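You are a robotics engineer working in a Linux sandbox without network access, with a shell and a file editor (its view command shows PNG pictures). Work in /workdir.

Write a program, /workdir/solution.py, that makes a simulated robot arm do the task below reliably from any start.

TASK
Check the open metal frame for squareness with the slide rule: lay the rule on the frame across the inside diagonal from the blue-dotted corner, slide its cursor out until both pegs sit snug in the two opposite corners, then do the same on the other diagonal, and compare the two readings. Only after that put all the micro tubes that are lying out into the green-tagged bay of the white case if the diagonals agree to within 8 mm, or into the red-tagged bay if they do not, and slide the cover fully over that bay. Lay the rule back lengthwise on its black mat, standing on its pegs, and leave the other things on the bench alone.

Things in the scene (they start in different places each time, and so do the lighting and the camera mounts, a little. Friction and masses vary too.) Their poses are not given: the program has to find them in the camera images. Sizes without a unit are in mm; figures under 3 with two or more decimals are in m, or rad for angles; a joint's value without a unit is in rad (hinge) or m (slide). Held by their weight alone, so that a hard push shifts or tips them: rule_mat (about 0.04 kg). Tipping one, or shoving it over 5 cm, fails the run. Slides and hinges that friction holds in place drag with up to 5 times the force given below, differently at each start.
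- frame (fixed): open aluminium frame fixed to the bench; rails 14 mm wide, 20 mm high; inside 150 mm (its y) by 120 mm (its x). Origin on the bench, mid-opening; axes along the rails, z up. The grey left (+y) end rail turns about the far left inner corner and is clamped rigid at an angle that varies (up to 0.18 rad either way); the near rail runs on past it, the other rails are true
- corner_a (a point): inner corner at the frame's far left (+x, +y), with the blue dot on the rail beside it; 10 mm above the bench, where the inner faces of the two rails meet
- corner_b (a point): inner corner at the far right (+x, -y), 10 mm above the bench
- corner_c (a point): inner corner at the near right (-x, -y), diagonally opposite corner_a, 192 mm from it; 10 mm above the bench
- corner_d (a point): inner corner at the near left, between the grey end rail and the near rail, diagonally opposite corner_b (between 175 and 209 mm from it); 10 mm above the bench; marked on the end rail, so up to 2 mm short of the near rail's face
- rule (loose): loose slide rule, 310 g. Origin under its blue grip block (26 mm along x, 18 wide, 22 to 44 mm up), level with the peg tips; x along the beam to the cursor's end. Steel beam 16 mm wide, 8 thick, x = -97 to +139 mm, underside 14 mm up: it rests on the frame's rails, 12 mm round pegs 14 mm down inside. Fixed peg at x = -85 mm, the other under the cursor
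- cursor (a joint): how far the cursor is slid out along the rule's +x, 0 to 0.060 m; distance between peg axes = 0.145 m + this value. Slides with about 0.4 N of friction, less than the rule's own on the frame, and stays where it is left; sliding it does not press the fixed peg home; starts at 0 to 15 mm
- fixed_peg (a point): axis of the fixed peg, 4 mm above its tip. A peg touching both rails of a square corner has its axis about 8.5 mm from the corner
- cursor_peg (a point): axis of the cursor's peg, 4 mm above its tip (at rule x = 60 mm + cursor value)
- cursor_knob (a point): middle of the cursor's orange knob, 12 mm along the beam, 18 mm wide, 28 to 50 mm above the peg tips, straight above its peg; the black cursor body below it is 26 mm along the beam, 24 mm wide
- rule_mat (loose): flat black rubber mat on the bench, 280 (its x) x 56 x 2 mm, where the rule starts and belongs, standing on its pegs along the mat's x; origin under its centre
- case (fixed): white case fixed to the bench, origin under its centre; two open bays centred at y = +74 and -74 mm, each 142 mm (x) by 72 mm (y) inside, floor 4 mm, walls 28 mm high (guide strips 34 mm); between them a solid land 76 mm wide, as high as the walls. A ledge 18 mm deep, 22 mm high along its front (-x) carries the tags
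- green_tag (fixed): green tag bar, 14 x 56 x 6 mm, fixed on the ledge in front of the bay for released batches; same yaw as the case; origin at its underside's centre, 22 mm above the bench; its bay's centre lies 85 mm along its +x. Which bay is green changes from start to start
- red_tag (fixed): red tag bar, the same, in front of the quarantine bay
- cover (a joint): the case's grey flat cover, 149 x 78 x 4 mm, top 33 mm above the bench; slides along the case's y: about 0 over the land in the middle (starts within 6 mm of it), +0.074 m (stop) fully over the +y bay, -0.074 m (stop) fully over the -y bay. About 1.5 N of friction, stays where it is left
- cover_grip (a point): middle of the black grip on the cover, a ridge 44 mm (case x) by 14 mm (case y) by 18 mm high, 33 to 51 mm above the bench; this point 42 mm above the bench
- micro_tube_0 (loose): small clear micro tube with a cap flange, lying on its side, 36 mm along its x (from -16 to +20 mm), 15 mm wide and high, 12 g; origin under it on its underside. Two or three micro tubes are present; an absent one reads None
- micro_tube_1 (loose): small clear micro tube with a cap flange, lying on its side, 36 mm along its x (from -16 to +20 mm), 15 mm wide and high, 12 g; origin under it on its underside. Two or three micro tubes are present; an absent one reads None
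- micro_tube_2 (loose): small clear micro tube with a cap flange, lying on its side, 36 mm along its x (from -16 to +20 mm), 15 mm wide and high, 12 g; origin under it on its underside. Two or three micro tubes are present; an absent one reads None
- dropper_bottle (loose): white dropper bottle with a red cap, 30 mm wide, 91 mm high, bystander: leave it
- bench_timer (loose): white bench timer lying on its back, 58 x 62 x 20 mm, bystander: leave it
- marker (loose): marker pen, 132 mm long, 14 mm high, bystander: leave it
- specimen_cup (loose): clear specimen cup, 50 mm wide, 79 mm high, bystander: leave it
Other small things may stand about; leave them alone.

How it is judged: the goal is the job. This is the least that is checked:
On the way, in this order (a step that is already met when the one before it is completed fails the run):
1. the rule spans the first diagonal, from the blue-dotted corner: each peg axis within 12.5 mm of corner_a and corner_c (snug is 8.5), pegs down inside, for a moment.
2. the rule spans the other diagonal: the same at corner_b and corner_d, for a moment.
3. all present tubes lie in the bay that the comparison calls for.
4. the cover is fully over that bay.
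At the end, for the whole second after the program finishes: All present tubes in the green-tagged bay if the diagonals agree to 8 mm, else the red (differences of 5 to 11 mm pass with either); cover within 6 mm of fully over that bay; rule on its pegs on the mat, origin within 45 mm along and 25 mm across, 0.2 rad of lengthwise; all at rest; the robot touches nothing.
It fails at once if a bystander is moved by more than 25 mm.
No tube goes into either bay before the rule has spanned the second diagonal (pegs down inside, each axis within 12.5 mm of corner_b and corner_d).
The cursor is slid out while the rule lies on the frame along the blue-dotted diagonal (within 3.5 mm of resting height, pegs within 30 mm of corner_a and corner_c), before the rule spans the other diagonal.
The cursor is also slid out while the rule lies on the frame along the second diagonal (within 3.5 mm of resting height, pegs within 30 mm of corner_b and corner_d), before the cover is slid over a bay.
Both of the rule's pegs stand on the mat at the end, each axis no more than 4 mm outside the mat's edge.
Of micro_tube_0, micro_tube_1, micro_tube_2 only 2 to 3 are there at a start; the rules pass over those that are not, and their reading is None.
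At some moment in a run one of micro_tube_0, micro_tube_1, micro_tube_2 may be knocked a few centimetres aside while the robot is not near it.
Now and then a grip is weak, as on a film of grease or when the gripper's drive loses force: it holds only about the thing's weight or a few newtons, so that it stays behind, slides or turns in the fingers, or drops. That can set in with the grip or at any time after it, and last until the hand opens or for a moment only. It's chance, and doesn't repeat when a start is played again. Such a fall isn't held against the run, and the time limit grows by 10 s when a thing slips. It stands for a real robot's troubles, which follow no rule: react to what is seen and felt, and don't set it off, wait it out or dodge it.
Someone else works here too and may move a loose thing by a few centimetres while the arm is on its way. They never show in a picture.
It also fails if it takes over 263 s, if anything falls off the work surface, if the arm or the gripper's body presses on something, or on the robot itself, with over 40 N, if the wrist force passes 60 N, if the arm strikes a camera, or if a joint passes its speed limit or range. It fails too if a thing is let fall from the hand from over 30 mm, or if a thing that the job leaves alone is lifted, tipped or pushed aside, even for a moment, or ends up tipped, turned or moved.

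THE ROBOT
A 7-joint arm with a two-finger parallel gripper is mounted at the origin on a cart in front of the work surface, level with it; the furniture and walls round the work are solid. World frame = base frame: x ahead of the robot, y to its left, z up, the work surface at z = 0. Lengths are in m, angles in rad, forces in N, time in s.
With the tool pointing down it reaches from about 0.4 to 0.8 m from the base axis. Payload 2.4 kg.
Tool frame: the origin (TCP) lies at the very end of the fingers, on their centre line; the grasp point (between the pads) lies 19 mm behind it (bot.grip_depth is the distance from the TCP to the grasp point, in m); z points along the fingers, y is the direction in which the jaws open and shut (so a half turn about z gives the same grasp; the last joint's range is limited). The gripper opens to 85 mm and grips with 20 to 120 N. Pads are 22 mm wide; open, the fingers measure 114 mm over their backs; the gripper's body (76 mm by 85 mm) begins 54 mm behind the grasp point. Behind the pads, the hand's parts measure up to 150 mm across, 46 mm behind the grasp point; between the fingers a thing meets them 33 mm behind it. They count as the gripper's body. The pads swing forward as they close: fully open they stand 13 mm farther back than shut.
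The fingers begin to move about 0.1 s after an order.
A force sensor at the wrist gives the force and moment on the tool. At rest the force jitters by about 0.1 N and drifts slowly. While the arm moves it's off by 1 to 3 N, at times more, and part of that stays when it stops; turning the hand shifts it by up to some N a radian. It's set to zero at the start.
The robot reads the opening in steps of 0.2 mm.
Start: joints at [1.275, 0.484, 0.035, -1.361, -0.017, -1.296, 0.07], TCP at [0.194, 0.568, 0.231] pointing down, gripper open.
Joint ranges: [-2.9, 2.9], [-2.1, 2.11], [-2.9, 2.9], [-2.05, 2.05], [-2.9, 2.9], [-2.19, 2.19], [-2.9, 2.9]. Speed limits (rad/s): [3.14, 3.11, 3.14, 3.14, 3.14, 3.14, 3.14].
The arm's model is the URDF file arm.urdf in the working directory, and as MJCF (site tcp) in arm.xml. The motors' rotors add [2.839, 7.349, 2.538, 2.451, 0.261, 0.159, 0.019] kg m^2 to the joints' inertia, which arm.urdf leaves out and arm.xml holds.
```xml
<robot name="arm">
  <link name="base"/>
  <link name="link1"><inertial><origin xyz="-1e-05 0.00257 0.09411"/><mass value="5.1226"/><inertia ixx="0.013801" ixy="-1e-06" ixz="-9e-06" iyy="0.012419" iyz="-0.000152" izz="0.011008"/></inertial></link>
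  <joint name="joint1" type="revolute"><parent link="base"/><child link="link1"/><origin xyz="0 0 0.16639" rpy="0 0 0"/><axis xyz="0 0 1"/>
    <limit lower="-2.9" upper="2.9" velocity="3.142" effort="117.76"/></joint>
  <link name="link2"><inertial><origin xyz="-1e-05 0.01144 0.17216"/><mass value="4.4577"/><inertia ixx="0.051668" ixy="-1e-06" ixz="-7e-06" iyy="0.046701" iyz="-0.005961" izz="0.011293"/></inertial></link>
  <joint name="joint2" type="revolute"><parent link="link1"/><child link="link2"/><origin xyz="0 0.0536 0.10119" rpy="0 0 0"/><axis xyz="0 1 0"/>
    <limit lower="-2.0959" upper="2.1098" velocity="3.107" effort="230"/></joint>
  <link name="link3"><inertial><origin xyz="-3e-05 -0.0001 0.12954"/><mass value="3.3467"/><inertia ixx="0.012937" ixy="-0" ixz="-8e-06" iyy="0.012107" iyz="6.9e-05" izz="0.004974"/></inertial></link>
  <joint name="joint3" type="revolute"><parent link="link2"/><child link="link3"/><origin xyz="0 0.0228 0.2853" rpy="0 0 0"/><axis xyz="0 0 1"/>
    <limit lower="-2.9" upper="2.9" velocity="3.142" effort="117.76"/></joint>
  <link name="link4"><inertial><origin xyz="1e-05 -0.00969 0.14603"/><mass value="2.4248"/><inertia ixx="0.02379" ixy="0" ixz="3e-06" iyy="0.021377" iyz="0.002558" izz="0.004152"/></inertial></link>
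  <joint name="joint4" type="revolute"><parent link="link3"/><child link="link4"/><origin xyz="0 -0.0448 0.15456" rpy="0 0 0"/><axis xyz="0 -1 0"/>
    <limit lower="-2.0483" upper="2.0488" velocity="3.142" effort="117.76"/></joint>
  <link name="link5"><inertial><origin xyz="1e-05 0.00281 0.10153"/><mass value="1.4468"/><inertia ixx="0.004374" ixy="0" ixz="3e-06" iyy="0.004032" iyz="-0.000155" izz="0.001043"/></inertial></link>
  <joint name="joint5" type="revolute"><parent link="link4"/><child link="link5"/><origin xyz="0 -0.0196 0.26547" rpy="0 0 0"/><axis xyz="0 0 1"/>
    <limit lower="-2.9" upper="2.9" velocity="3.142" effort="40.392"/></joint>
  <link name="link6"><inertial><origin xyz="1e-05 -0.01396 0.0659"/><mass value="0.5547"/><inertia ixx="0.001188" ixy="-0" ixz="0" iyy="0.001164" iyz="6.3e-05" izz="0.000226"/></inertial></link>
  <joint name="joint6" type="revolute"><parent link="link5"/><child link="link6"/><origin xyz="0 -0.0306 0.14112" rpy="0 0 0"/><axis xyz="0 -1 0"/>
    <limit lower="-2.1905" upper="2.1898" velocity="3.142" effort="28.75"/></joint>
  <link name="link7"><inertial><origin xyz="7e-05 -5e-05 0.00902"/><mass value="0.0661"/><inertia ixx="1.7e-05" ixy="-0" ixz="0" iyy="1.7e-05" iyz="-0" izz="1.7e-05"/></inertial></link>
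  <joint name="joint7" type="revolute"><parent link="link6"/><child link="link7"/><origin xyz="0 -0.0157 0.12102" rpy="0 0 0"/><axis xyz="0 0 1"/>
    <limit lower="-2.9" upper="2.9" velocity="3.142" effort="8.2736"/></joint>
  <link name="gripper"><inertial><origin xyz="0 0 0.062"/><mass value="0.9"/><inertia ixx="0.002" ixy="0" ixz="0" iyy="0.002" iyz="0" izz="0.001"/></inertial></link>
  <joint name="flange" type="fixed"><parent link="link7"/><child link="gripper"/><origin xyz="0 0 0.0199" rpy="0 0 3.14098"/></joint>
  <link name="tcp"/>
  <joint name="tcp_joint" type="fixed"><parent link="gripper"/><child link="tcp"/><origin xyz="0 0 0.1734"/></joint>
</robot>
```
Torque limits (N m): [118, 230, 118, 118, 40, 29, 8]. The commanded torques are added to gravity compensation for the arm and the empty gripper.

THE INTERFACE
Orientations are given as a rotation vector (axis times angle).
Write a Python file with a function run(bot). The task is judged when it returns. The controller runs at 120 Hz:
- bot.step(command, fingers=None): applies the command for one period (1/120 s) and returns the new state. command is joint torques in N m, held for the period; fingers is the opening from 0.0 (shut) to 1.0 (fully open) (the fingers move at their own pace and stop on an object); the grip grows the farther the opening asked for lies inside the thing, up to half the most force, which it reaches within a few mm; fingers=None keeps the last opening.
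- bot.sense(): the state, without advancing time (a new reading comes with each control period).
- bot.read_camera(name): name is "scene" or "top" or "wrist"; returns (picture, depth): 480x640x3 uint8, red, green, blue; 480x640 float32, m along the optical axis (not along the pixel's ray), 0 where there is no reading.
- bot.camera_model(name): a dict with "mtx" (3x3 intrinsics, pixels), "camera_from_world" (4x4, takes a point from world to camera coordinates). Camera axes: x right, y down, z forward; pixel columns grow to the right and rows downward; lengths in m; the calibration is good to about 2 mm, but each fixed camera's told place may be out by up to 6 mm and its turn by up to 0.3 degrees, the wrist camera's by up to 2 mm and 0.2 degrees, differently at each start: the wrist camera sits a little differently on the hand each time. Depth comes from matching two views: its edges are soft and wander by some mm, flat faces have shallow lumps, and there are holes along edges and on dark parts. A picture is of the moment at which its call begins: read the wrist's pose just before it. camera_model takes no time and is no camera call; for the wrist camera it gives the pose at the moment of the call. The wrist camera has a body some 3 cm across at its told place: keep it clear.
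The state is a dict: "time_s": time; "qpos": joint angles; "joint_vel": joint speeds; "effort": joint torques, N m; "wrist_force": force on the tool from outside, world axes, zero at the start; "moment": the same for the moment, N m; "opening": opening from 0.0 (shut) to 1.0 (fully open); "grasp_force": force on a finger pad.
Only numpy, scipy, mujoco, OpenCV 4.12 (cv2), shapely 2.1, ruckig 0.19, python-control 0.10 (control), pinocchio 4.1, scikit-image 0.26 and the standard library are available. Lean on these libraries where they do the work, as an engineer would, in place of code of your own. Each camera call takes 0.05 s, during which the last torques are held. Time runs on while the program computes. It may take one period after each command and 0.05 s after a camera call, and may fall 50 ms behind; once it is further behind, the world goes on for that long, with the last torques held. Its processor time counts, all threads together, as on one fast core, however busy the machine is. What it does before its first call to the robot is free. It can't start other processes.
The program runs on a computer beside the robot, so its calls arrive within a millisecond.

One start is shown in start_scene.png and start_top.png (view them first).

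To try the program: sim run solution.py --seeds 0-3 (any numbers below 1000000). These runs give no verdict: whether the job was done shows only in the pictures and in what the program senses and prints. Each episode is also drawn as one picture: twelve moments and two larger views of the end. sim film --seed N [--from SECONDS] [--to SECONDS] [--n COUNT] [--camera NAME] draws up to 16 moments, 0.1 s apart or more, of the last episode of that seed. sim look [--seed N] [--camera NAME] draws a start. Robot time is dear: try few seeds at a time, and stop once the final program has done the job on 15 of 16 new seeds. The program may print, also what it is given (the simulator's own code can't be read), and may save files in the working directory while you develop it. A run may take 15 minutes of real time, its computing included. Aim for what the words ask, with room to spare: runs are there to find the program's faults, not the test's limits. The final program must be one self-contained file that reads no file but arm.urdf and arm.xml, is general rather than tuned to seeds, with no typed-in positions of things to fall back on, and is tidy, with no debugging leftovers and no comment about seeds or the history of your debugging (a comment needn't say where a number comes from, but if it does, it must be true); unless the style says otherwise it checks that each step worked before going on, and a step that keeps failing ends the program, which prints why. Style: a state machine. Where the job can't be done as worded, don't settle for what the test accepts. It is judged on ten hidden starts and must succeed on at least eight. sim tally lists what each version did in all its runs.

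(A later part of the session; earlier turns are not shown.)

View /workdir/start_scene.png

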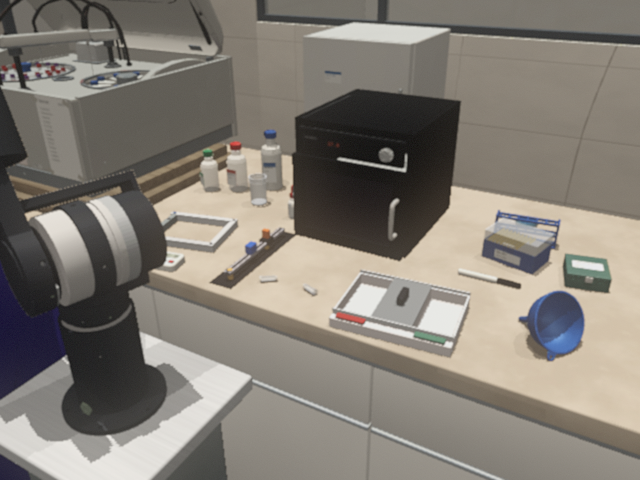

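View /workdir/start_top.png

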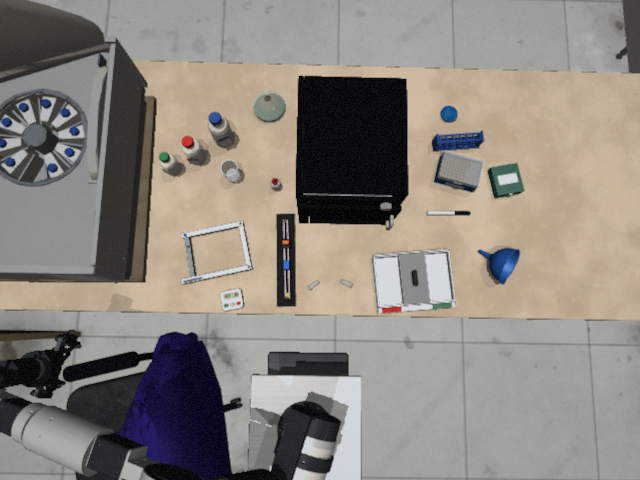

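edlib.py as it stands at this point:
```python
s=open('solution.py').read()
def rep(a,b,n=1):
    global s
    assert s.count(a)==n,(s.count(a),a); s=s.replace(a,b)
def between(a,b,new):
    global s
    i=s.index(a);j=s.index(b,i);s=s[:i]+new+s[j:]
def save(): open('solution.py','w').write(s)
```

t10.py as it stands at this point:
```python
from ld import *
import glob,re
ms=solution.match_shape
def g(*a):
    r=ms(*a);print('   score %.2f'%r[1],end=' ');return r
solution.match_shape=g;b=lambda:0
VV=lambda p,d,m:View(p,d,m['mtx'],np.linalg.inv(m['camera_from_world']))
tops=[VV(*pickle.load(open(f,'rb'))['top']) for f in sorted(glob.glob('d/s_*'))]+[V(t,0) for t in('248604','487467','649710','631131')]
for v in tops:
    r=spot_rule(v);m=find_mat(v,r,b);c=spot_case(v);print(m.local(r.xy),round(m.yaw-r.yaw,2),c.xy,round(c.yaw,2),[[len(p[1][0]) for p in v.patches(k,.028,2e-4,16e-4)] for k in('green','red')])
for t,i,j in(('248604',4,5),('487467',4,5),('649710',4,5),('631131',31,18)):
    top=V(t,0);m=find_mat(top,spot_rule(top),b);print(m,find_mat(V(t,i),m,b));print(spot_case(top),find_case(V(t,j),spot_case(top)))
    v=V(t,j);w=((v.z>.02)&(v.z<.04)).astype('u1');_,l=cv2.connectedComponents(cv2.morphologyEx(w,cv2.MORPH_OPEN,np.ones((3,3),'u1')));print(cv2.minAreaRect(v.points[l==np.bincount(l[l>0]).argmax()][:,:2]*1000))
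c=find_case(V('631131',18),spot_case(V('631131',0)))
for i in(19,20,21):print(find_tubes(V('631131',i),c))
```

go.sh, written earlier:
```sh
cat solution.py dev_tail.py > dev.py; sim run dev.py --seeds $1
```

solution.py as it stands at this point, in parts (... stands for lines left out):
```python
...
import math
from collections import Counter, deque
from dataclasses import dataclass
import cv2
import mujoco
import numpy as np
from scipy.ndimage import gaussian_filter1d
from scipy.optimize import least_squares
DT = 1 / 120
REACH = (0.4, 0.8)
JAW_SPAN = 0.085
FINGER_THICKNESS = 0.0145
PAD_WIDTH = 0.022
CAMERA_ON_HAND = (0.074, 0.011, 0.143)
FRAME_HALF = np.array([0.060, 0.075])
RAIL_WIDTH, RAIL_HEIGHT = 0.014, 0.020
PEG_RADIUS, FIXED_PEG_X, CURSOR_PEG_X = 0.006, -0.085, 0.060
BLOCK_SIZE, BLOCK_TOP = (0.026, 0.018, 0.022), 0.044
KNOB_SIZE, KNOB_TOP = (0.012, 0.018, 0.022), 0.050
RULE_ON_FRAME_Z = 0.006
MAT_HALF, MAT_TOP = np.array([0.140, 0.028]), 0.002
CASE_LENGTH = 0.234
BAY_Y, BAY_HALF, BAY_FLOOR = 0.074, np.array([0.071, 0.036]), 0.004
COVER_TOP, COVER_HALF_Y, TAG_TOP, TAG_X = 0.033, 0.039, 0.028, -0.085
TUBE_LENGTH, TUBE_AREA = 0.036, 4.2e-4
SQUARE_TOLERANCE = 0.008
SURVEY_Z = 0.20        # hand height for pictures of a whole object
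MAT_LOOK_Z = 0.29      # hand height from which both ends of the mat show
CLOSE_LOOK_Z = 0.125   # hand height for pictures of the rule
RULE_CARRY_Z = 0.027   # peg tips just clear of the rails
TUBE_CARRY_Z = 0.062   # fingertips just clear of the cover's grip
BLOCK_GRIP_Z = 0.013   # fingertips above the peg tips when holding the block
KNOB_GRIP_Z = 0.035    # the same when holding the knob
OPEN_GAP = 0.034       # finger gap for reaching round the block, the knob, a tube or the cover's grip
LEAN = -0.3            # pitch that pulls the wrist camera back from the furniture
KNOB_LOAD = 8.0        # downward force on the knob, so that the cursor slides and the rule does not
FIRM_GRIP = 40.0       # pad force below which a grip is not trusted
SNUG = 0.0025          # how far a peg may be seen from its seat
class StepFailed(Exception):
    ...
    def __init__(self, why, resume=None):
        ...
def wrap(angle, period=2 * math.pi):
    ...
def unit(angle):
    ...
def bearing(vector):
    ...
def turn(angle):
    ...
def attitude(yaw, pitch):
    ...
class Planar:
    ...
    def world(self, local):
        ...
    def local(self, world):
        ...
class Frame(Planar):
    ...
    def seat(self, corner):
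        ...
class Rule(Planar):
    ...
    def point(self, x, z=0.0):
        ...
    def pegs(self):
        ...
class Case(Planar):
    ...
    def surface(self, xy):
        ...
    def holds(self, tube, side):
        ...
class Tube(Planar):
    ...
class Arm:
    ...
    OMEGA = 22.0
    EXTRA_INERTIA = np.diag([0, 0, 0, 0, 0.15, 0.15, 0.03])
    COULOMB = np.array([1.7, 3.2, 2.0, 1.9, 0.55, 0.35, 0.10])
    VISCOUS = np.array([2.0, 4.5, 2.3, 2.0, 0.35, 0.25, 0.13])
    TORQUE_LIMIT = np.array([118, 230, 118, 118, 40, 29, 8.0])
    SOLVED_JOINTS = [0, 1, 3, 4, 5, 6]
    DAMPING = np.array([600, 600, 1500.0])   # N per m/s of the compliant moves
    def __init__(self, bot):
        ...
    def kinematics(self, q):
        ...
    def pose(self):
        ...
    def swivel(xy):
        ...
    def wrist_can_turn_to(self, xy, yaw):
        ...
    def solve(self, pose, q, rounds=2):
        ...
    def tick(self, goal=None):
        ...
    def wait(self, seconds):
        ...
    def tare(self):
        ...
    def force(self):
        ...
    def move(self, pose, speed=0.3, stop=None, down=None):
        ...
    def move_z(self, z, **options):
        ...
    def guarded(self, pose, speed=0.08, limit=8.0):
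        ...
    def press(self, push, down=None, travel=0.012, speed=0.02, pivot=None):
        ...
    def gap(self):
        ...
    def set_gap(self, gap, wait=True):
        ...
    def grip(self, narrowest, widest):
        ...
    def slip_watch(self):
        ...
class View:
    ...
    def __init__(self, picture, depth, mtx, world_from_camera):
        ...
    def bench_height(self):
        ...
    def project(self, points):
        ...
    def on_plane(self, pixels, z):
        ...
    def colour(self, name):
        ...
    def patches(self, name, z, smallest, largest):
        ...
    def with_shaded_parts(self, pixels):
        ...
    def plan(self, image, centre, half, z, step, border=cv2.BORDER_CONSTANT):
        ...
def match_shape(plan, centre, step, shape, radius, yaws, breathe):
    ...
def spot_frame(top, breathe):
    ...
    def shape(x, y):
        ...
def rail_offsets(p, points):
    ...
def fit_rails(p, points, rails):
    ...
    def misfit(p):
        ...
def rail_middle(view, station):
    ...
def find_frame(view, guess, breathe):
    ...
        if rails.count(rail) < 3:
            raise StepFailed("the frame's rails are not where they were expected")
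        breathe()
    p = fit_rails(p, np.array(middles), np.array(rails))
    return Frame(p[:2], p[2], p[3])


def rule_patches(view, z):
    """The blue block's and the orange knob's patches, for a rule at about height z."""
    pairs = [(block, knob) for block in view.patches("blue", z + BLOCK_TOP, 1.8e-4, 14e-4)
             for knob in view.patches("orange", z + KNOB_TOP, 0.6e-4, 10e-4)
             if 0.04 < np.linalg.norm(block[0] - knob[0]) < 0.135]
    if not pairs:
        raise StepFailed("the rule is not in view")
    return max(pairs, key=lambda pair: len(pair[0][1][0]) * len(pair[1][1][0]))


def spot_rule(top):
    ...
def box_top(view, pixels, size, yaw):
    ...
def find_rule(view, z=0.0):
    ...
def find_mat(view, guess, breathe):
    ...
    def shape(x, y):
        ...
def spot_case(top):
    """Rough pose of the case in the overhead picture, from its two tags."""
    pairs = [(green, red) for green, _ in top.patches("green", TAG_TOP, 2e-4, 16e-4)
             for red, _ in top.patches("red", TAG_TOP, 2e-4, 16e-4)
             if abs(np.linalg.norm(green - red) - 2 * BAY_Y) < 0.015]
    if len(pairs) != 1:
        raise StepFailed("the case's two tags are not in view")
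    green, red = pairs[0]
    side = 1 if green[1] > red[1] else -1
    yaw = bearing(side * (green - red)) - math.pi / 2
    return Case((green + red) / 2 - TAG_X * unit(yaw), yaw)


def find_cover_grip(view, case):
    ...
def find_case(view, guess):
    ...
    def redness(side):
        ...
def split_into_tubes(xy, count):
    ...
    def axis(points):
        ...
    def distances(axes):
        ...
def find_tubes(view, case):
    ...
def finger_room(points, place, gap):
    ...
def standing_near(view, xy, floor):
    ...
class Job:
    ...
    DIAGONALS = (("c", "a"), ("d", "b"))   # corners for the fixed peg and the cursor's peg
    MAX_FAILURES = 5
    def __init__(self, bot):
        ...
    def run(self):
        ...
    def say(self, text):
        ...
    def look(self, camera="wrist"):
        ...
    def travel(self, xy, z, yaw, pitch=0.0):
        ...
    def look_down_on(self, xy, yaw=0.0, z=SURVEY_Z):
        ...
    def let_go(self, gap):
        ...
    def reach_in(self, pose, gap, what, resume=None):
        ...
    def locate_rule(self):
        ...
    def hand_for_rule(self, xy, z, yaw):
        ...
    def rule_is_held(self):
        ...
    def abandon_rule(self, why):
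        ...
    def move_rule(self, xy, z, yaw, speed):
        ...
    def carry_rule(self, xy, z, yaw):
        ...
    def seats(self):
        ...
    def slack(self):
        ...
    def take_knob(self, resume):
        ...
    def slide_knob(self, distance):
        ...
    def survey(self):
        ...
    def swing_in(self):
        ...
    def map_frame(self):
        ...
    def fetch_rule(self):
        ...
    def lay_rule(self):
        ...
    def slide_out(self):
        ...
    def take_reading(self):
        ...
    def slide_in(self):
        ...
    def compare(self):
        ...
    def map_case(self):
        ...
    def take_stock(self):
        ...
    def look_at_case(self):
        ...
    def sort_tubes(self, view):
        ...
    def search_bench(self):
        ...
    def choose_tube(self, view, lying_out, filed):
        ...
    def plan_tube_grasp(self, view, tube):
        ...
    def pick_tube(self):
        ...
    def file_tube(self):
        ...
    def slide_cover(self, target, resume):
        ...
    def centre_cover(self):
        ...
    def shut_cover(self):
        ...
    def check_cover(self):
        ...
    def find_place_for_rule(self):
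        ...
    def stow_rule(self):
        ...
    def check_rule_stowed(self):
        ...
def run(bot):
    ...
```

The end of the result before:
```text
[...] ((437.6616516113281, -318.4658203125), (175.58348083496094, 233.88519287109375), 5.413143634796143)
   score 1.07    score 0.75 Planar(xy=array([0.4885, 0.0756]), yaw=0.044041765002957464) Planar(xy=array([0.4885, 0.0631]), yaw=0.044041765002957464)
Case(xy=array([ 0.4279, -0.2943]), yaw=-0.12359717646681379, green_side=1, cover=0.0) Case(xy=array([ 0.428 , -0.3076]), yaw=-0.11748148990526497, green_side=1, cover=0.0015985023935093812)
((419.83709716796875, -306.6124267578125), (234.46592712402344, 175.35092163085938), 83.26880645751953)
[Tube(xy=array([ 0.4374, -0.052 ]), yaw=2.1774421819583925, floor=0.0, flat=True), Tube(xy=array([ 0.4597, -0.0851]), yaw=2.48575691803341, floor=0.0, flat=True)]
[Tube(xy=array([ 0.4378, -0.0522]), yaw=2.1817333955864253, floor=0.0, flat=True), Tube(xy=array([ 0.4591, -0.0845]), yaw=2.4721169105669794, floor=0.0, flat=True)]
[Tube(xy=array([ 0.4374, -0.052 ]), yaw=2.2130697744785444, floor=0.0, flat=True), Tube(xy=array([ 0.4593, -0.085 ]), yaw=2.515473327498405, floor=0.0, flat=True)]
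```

```bash
cd /workdir; cat > ed.py <<'E'
from edlib import *
between("    pairs = [(green, red) for green","    side = 1 if green",'''    pairs = [(green, red) for green in top.patches("green", TAG_TOP, 2e-4, 16e-4)
             for red in top.patches("red", TAG_TOP, 2e-4, 16e-4)
             if abs(np.linalg.norm(green[0] - red[0]) - 2 * BAY_Y) < 0.015]
    if not pairs:
        raise StepFailed("the case's two tags are not in view")
    (green, _), (red, _) = largest_pair(pairs)
''')
rep("    return max(pairs, key=lambda pair: len(pair[0][1][0]) * len(pair[1][1][0]))","    return largest_pair(pairs)")
rep("def rule_patches(",'''def largest_pair(pairs):
    return max(pairs, key=lambda pair: math.prod(len(rows) for _, (rows, _) in pair))


def rule_patches(''')
save()
E
python ed.py; python t10.py | head -3; sim run solution.py --seeds 106;  sim run solution.py --seeds 200-207
```

```text
   score 1.19 [-0.025  -0.0023] 0.0 [ 0.4606 -0.3212] 0.06 [[80, 92], [103, 27, 88]]
   score 1.02 [-0.0223 -0.0036] -0.02 [ 0.4236 -0.3324] -0.01 [[25, 91, 76], [120, 29, 81]]
   score 1.06 [-0.0176  0.0012] 0.0 [ 0.4494 -0.2982] -0.01 [[88, 92], [112, 29, 95]]
seed 106: ran (139.48 s)
  peaks (forces smoothed over 0.04 s; joint_speed as a share of its limit): {'wrist_N': 21.95, 'joint_speed': 0.65}; upsets: ['micro_tube_0 knocked at 42.2 s']
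  printed:
    [ 28.7 s] diagonal 1: 175.1 mm between the pegs, which are 0.3 and 0.1 mm from their seats
    [ 55.3 s] diagonal 2: 169.2 mm between the pegs, which are 0.2 and 0.3 mm from their seats
    [ 62.6 s] the readings differ by 5.9 mm: green bay
    [ 68.5 s] 3 tubes are lying out
    [ 80.8 s] 1 of 3 tubes seen in the bay
    [ 94.2 s] 2 of 3 tubes seen in the bay
    [108.2 s] 3 of 3 tubes seen in the bay
    [138.2 s] done: the rule stands 0 mm along and 0 mm across the mat's middle
seed 106 drawn, picture: /workdir/pics/film_47_106.png
1 run
seed 200: ran (136.9 s)
  peaks (forces smoothed over 0.04 s; joint_speed as a share of its limit): {'wrist_N': 21.29, 'joint_speed': 0.62}
  printed:
    [ 33.0 s] diagonal 1: 175.2 mm between the pegs, which are 0.4 and 0.4 mm from their seats
    [ 62.4 s] diagonal 2: 179.4 mm between the pegs, which are 0.4 and 0.2 mm from their seats
    [ 70.3 s] the readings differ by 4.2 mm: green bay
    [ 76.3 s] 2 tubes are lying out
    [ 89.6 s] 1 of 2 tubes seen in the bay
    [104.3 s] 2 of 2 tubes seen in the bay
    [135.6 s] done: the rule stands 0 mm along and 0 mm across the mat's middle
seed 201: ran (154.93 s)
  peaks (forces smoothed over 0.04 s; joint_speed as a share of its limit): {'wrist_N': 21.3, 'joint_speed': 0.63}; upsets: ['micro_tube_1 knocked at 23.3 s']
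  printed:
    [ 13.9 s] fetch_rule: the rule slipped in the fingers
    [ 17.8 s] fetch_rule: no firm grip on the rule's block
    [ 41.3 s] diagonal 1: 174.6 mm between the pegs, which are 0.7 and 0.5 mm from their seats
    [ 69.4 s] diagonal 2: 173.6 mm between the pegs, which are 0.8 and 0.3 mm from their seats
    [ 76.9 s] the readings differ by 1.0 mm: green bay
    [ 83.0 s] 3 tubes are lying out
    [ 87.5 s] pick_tube: no firm grip on the tube
    [ 98.1 s] 1 of 3 tubes seen in the bay
    [109.5 s] 2 of 3 tubes seen in the bay
    [123.9 s] 3 of 3 tubes seen in the bay
    [153.6 s] done: the rule stands 3 mm along and 0 mm across the mat's middle
seed 202: ran (134.08 s)
  peaks (forces smoothed over 0.04 s; joint_speed as a share of its limit): {'wrist_N': 21.46, 'joint_speed': 0.62}; upsets: ['micro_tube_0 knocked at 31.5 s']
  printed:
    [ 29.8 s] diagonal 1: 174.1 mm between the pegs, which are 1.0 and 0.2 mm from their seats
    [ 57.9 s] diagonal 2: 164.6 mm between the pegs, which are 0.4 and 0.2 mm from their seats
    [ 64.7 s] the readings differ by 9.6 mm: red bay
    [ 70.4 s] 2 tubes are lying out
    [ 75.4 s] pick_tube: no firm grip on the tube
    [ 87.9 s] 1 of 2 tubes seen in the bay
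    [103.0 s] 2 of 2 tubes seen in the bay
    [132.8 s] done: the rule stands 1 mm along and 0 mm across the mat's middle
seed 203: ran (148.59 s)
  peaks (forces smoothed over 0.04 s; joint_speed as a share of its limit): {'wrist_N': 23.03, 'joint_speed': 0.64}; upsets: ['micro_tube_0 was moved 23 mm at 9.2 s', 'micro_tube_2 knocked at 13.7 s']
  printed:
    [ 32.3 s] diagonal 1: 175.2 mm between the pegs, which are 0.7 and 0.7 mm from their seats
    [ 63.0 s] diagonal 2: 176.9 mm between the pegs, which are 0.2 and 0.4 mm from their seats
    [ 70.7 s] the readings differ by 1.7 mm: green bay
    [ 76.6 s] 3 tubes are lying out
    [ 89.8 s] 1 of 3 tubes seen in the bay
    [103.0 s] 2 of 3 tubes seen in the bay
    [117.4 s] 3 of 3 tubes seen in the bay
    [147.3 s] done: the rule stands 0 mm along and 0 mm across the mat's middle
seed 204: ran (139.57 s)
  peaks (forces smoothed over 0.04 s; joint_speed as a share of its limit): {'wrist_N': 20.4, 'joint_speed': 0.62}; upsets: ['micro_tube_0 knocked at 22.3 s']
  printed:
    [ 30.9 s] diagonal 1: 175.6 mm between the pegs, which are 0.4 and 0.1 mm from their seats
    [ 60.3 s] diagonal 2: 182.9 mm between the pegs, which are 0.2 and 0.1 mm from their seats
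    [ 68.5 s] the readings differ by 7.3 mm: green bay
    [ 74.6 s] 2 tubes are lying out
    [ 88.6 s] 1 of 2 tubes seen in the bay
    [107.5 s] 2 of 2 tubes seen in the bay
    [138.3 s] done: the rule stands 1 mm along and 0 mm across the mat's middle
seed 205: ran (137.67 s)
  peaks (forces smoothed over 0.04 s; joint_speed as a share of its limit): {'wrist_N': 21.5, 'joint_speed': 0.62}; upsets: ['micro_tube_0 was moved 21 mm at 8.1 s', 'micro_tube_0 knocked at 12.6 s']
  printed:
    [ 33.2 s] diagonal 1: 175.0 mm between the pegs, which are 0.8 and 0.3 mm from their seats
    [ 63.7 s] diagonal 2: 188.0 mm between the pegs, which are 0.5 and 0.5 mm from their seats
    [ 72.3 s] the readings differ by 13.0 mm: red bay
    [ 78.1 s] 2 tubes are lying out
    [ 90.2 s] 1 of 2 tubes seen in the bay
    [104.8 s] 2 of 2 tubes seen in the bay
    [136.4 s] done: the rule stands 1 mm along and 0 mm across the mat's middle
seed 206: ran (132.94 s)
  peaks (forces smoothed over 0.04 s; joint_speed as a share of its limit): {'wrist_N': 22.2, 'joint_speed': 0.62}; upsets: ['micro_tube_1 was moved 22 mm at 7.3 s', 'micro_tube_2 knocked at 56.1 s']
  printed:
    [ 32.0 s] diagonal 1: 174.4 mm between the pegs, which are 0.4 and 0.7 mm from their seats
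    [ 60.2 s] diagonal 2: 163.7 mm between the pegs, which are 1.1 and 0.4 mm from their seats
    [ 67.0 s] the readings differ by 10.8 mm: red bay
    [ 72.9 s] 2 tubes are lying out
    [ 85.7 s] 1 of 2 tubes seen in the bay
    [100.4 s] 2 of 2 tubes seen in the bay
    [131.6 s] done: the rule stands 1 mm along and 0 mm across the mat's middle
seed 207: ran (132.7 s)
  peaks (forces smoothed over 0.04 s; joint_speed as a share of its limit): {'wrist_N': 21.52, 'joint_speed': 0.69}; upsets: ['micro_tube_1 was moved 16 mm at 6.8 s', 'micro_tube_2 knocked at 43.1 s']
  printed:
    [ 31.2 s] diagonal 1: 175.2 mm between the pegs, which are 0.5 and 0.3 mm from their seats
    [ 60.7 s] diagonal 2: 182.6 mm between the pegs, which are 1.5 and 0.2 mm from their seats
    [ 68.8 s] the readings differ by 7.3 mm: green bay
    [ 74.9 s] 2 tubes are lying out
    [ 87.7 s] 1 of 2 tubes seen in the bay
    [101.8 s] 2 of 2 tubes seen in the bay
    [131.4 s] done: the rule stands 0 mm along and 0 mm across the mat's middle
seed 200 drawn, picture: /workdir/pics/film_55_200.png
seed 201 drawn, picture: /workdir/pics/film_55_201.png
seed 202 drawn, picture: /workdir/pics/film_55_202.png
seed 203 drawn, picture: /workdir/pics/film_55_203.png
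seed 204 drawn, picture: /workdir/pics/film_55_204.png
seed 205 drawn, picture: /workdir/pics/film_55_205.png
seed 206 drawn, picture: /workdir/pics/film_55_206.png
seed 207 drawn, picture: /workdir/pics/film_55_207.png
8 run
```

```bash
cd /workdir; sim run solution.py --seeds 208-215; python - <<'E'
import cv2,numpy as np,glob
fs=[glob.glob('pics/film_*_%d.png'%s)[0] for s in range(200,216)]
ims=[cv2.imread(f)[675:,600:][125:335,100:520] for f in fs]
cv2.imwrite('m.png',cv2.resize(np.vstack([np.hstack(ims[i:i+4]) for i in range(0,16,4)]),None,fx=1.18,fy=1.18))
E
sim tally | tail -25
```

View /workdir/m.png

```text
seed 208: ran (129.07 s)
  peaks (forces smoothed over 0.04 s; joint_speed as a share of its limit): {'wrist_N': 21.41, 'joint_speed': 0.66}; upsets: ['micro_tube_0 knocked at 29.3 s']
  printed:
    [ 30.1 s] diagonal 1: 174.0 mm between the pegs, which are 0.9 and 0.3 mm from their seats
    [ 56.9 s] diagonal 2: 161.1 mm between the pegs, which are 0.1 and 0.3 mm from their seats
    [ 63.5 s] the readings differ by 12.9 mm: red bay
    [ 69.4 s] 2 tubes are lying out
    [ 82.8 s] 1 of 2 tubes seen in the bay
    [ 97.2 s] 2 of 2 tubes seen in the bay
    [127.8 s] done: the rule stands 1 mm along and 0 mm across the mat's middle
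seed 209: ran (129.36 s)
  peaks (forces smoothed over 0.04 s; joint_speed as a share of its limit): {'wrist_N': 20.58, 'joint_speed': 0.62}
  printed:
    [ 30.1 s] diagonal 1: 174.9 mm between the pegs, which are 0.5 and 0.3 mm from their seats
    [ 56.9 s] diagonal 2: 168.6 mm between the pegs, which are 0.4 and 0.3 mm from their seats
    [ 64.1 s] the readings differ by 6.3 mm: green bay
    [ 70.1 s] 2 tubes are lying out
    [ 82.5 s] 1 of 2 tubes seen in the bay
    [ 96.9 s] 2 of 2 tubes seen in the bay
    [128.1 s] done: the rule stands 0 mm along and 0 mm across the mat's middle
seed 210: ran (130.52 s)
  peaks (forces smoothed over 0.04 s; joint_speed as a share of its limit): {'wrist_N': 20.9, 'joint_speed': 0.62}; upsets: ['micro_tube_1 was moved 23 mm at 8.3 s', 'micro_tube_1 knocked at 39.6 s']
  printed:
    [ 30.4 s] diagonal 1: 175.0 mm between the pegs, which are 0.2 and 0.5 mm from their seats
    [ 57.8 s] diagonal 2: 176.5 mm between the pegs, which are 0.5 and 0.4 mm from their seats
    [ 65.5 s] the readings differ by 1.4 mm: green bay
    [ 71.5 s] 2 tubes are lying out
    [ 84.9 s] 1 of 2 tubes seen in the bay
    [ 99.0 s] 2 of 2 tubes seen in the bay
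    [129.2 s] done: the rule stands 0 mm along and 0 mm across the mat's middle
seed 211: ran (131.22 s)
  peaks (forces smoothed over 0.04 s; joint_speed as a share of its limit): {'wrist_N': 22.6, 'joint_speed': 0.63}; upsets: ['micro_tube_1 was moved 22 mm at 8.1 s', 'micro_tube_2 knocked at 26.3 s']
  printed:
    [ 29.4 s] diagonal 1: 174.7 mm between the pegs, which are 1.2 and 1.2 mm from their seats
    [ 57.3 s] diagonal 2: 172.8 mm between the pegs, which are 1.2 and 0.8 mm from their seats
    [ 64.7 s] the readings differ by 1.9 mm: green bay
    [ 70.4 s] 2 tubes are lying out
    [ 81.1 s] 1 of 2 tubes seen in the bay
    [ 86.1 s] pick_tube: no firm grip on the tube
    [ 98.7 s] 2 of 2 tubes seen in the bay
    [129.9 s] done: the rule stands 1 mm along and 1 mm across the mat's middle
seed 212: ran (157.14 s)
  peaks (forces smoothed over 0.04 s; joint_speed as a share of its limit): {'wrist_N': 20.94, 'joint_speed': 0.64}
  printed:
    [ 29.9 s] diagonal 1: 174.4 mm between the pegs, which are 1.2 and 0.5 mm from their seats
    [ 57.4 s] diagonal 2: 170.8 mm between the pegs, which are 1.5 and 0.5 mm from their seats
    [ 64.7 s] the readings differ by 3.6 mm: green bay
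    [ 70.5 s] 3 tubes are lying out
    [ 82.2 s] 1 of 3 tubes seen in the bay
    [ 87.2 s] pick_tube: no firm grip on the tube
    [ 99.9 s] 2 of 3 tubes seen in the bay
    [119.0 s] 3 of 3 tubes seen in the bay
    [155.8 s] done: the rule stands 4 mm along and 0 mm across the mat's middle
seed 213: ran (137.41 s)
  peaks (forces smoothed over 0.04 s; joint_speed as a share of its limit): {'wrist_N': 20.32, 'joint_speed': 0.6}
  printed:
    [ 34.4 s] diagonal 1: 176.0 mm between the pegs, which are 0.5 and 0.7 mm from their seats
    [ 62.4 s] diagonal 2: 188.8 mm between the pegs, which are 0.5 and 0.4 mm from their seats
    [ 71.0 s] the readings differ by 12.8 mm: red bay
    [ 76.9 s] 2 tubes are lying out
    [ 89.7 s] 1 of 2 tubes seen in the bay
    [104.4 s] 2 of 2 tubes seen in the bay
    [136.1 s] done: the rule stands 0 mm along and 0 mm across the mat's middle
seed 214: ran (149.58 s)
  peaks (forces smoothed over 0.04 s; joint_speed as a share of its limit): {'wrist_N': 20.1, 'joint_speed': 0.64}; upsets: ['micro_tube_0 was moved 24 mm at 6.8 s', 'micro_tube_2 knocked at 20.5 s']
  printed:
    [ 10.9 s] fetch_rule: no firm grip on the rule's block
    [ 34.3 s] diagonal 1: 176.0 mm between the pegs, which are 0.5 and 0.4 mm from their seats
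    [ 62.9 s] diagonal 2: 191.8 mm between the pegs, which are 0.2 and 0.8 mm from their seats
    [ 71.8 s] the readings differ by 15.8 mm: red bay
    [ 77.8 s] 3 tubes are lying out
    [ 91.0 s] 1 of 3 tubes seen in the bay
    [103.2 s] 2 of 3 tubes seen in the bay
    [117.8 s] 3 of 3 tubes seen in the bay
    [148.3 s] done: the rule stands 1 mm along and 0 mm across the mat's middle
seed 215: ran (132.76 s)
  peaks (forces smoothed over 0.04 s; joint_speed as a share of its limit): {'wrist_N': 21.01, 'joint_speed': 0.61}; upsets: ['micro_tube_0 was moved 25 mm at 7.0 s', 'micro_tube_0 knocked at 51.8 s']
  printed:
    [ 11.1 s] fetch_rule: no firm grip on the rule's block
    [ 33.1 s] diagonal 1: 174.8 mm between the pegs, which are 0.5 and 0.2 mm from their seats
    [ 60.4 s] diagonal 2: 172.8 mm between the pegs, which are 0.6 and 0.2 mm from their seats
    [ 67.9 s] the readings differ by 2.0 mm: green bay
    [ 73.6 s] 2 tubes are lying out
    [ 87.0 s] 1 of 2 tubes seen in the bay
    [101.0 s] 2 of 2 tubes seen in the bay
    [131.5 s] done: the rule stands 1 mm along and 0 mm across the mat's middle
seed 208 drawn, picture: /workdir/pics/film_63_208.png
seed 209 drawn, picture: /workdir/pics/film_63_209.png
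seed 210 drawn, picture: /workdir/pics/film_63_210.png
seed 211 drawn, picture: /workdir/pics/film_63_211.png
seed 212 drawn, picture: /workdir/pics/film_63_212.png
seed 213 drawn, picture: /workdir/pics/film_63_213.png
seed 214 drawn, picture: /workdir/pics/film_63_214.png
seed 215 drawn, picture: /workdir/pics/film_63_215.png
8 run
versions 1-3: 4 runs
version 4, p2.py: 12 runs, on seeds 10-21; peak wrist force 0 N, highest fall 0 mm, largest shift of a thing to be left alone 0 mm
version 5, dev.py: 1 runs, on seeds 1; peak wrist force 10 N, highest fall 0 mm, largest shift of a thing to be left alone 0 mm
version 6, dev.py: 1 runs, on seeds 1; peak wrist force 10 N, highest fall 0 mm, largest shift of a thing to be left alone 0 mm
version 7, dev.py: 1 runs, on seeds 1; peak wrist force 22 N, highest fall 4 mm, largest shift of a thing to be left alone 0 mm
version 8, dev.py: 6 runs, on seeds 10-15; peak wrist force 22 N, highest fall 0 mm, largest shift of a thing to be left alone 0 mm
version 9, drop.py: 4 runs, on seeds 16-19; peak wrist force 24 N, highest fall 35 mm, largest shift of a thing to be left alone 0 mm
version 10, drop.py: 4 runs, on seeds 20-23; peak wrist force 41 N, highest fall 34 mm, largest shift of a thing to be left alone 0 mm
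version 11, drop.py: 1 runs, on seeds 22; peak wrist force 21 N, highest fall 41 mm, largest shift of a thing to be left alone 0 mm
version 12, solution.py: 8 runs, on seeds 100-107; peak wrist force 22 N, highest fall 0 mm, largest shift of a thing to be left alone 0 mm
version 13, probe.py: 3 runs, on seeds 100,105-106; peak wrist force 1 N, highest fall 0 mm, largest shift of a thing to be left alone 0 mm
version 14, dev.py: 1 runs, on seeds 103; peak wrist force 21 N, highest fall 0 mm, largest shift of a thing to be left alone 0 mm
version 15, solution.py as it stands: 17 runs, on seeds 106,200-215; peak wrist force 23 N, highest fall 1 mm, largest shift of a thing to be left alone 0 mm
```

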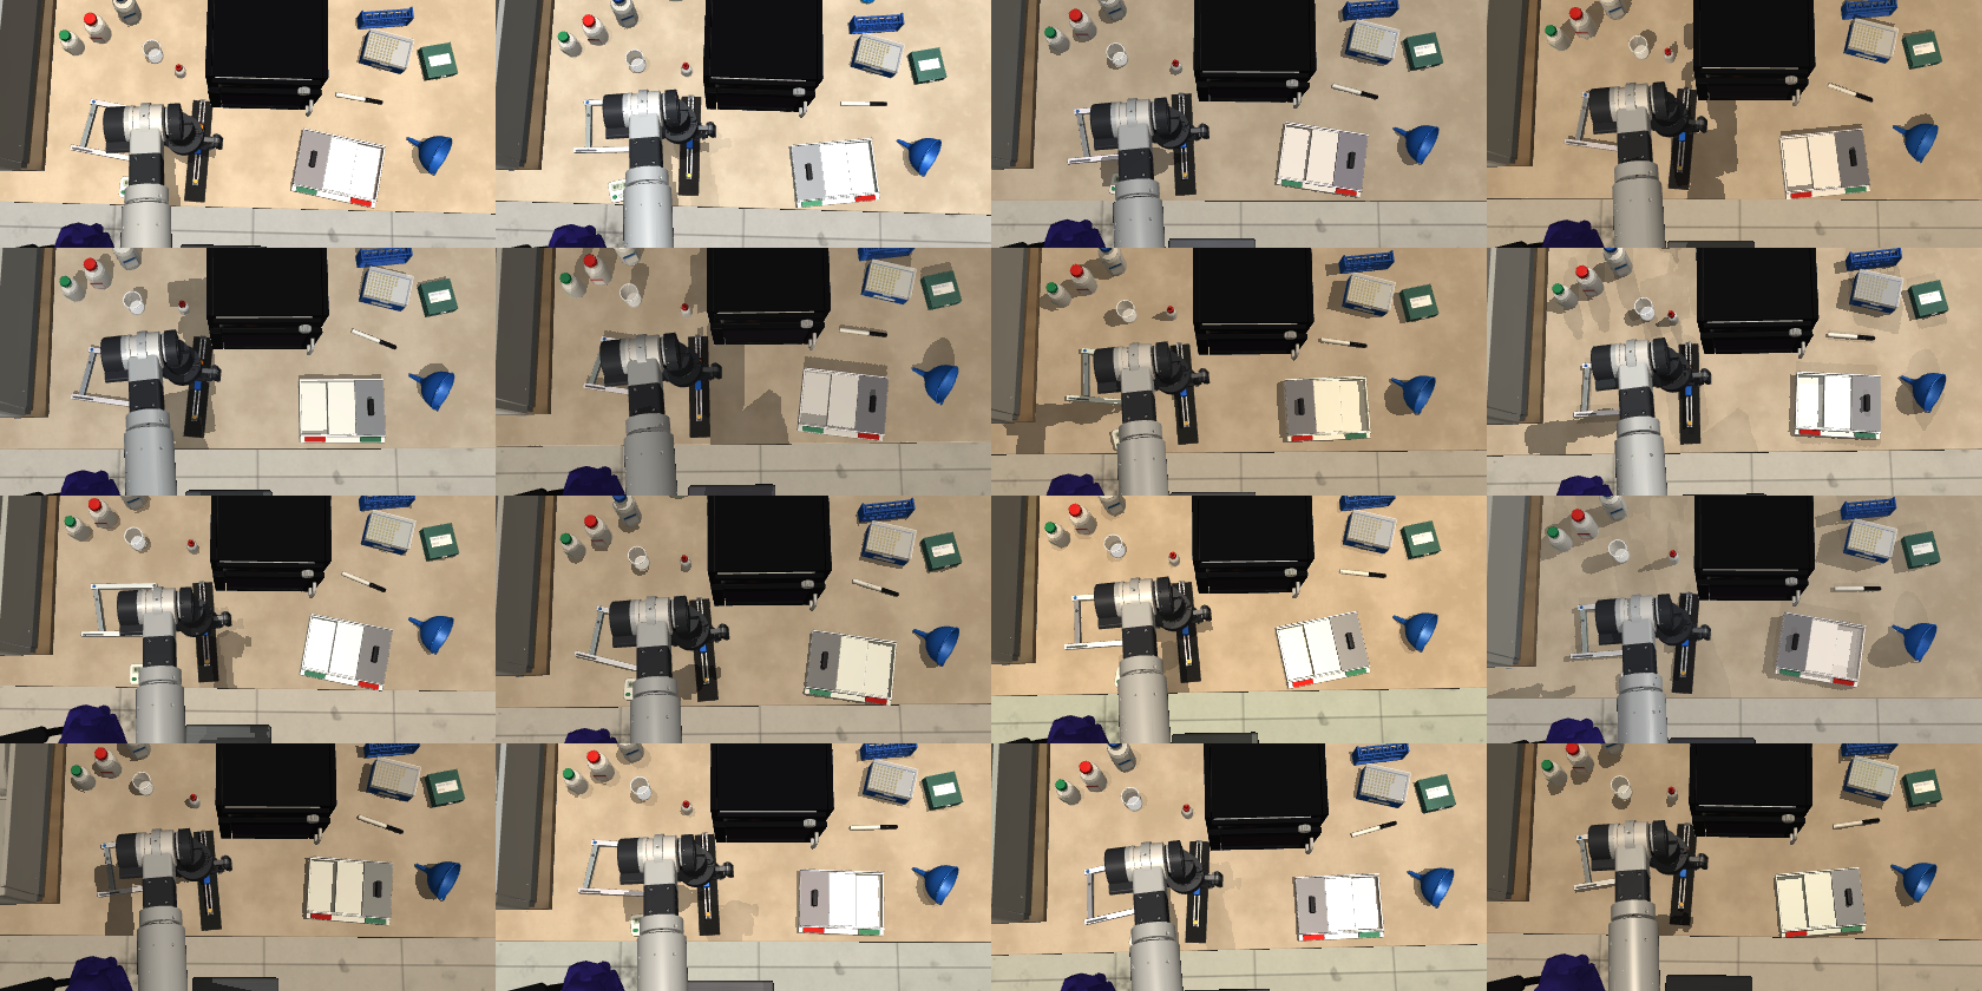

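```bash
cd /workdir; python -m pyflakes solution.py; grep -nEi "seed|debug|pickle|open\(|todo" solution.py; for n in $(grep -oE "^[A-Z_, ]+ =|def [a-z_]+" solution.py | sed 's/def //; s/[=,]/ /g'); do [ $(grep -cw $n solution.py) -lt 2 ] && echo unused $n; done; wc -l solution.py; mkdir -p dev; mv a?.py t*.py p?.py pl.py pe.py probe.py ed*.py ld.py fin.py dev.py drop.py *_tail.py arm_part.py go.sh m.png g.png d dev/; ls
```

```text
1155 solution.py
arm.urdf
arm.xml
dev
pics
solution.py
start_scene.png
start_top.png
mv: cannot stat 'pl.py': No such file or directory
mv: cannot stat 'pe.py': No such file or directory
```

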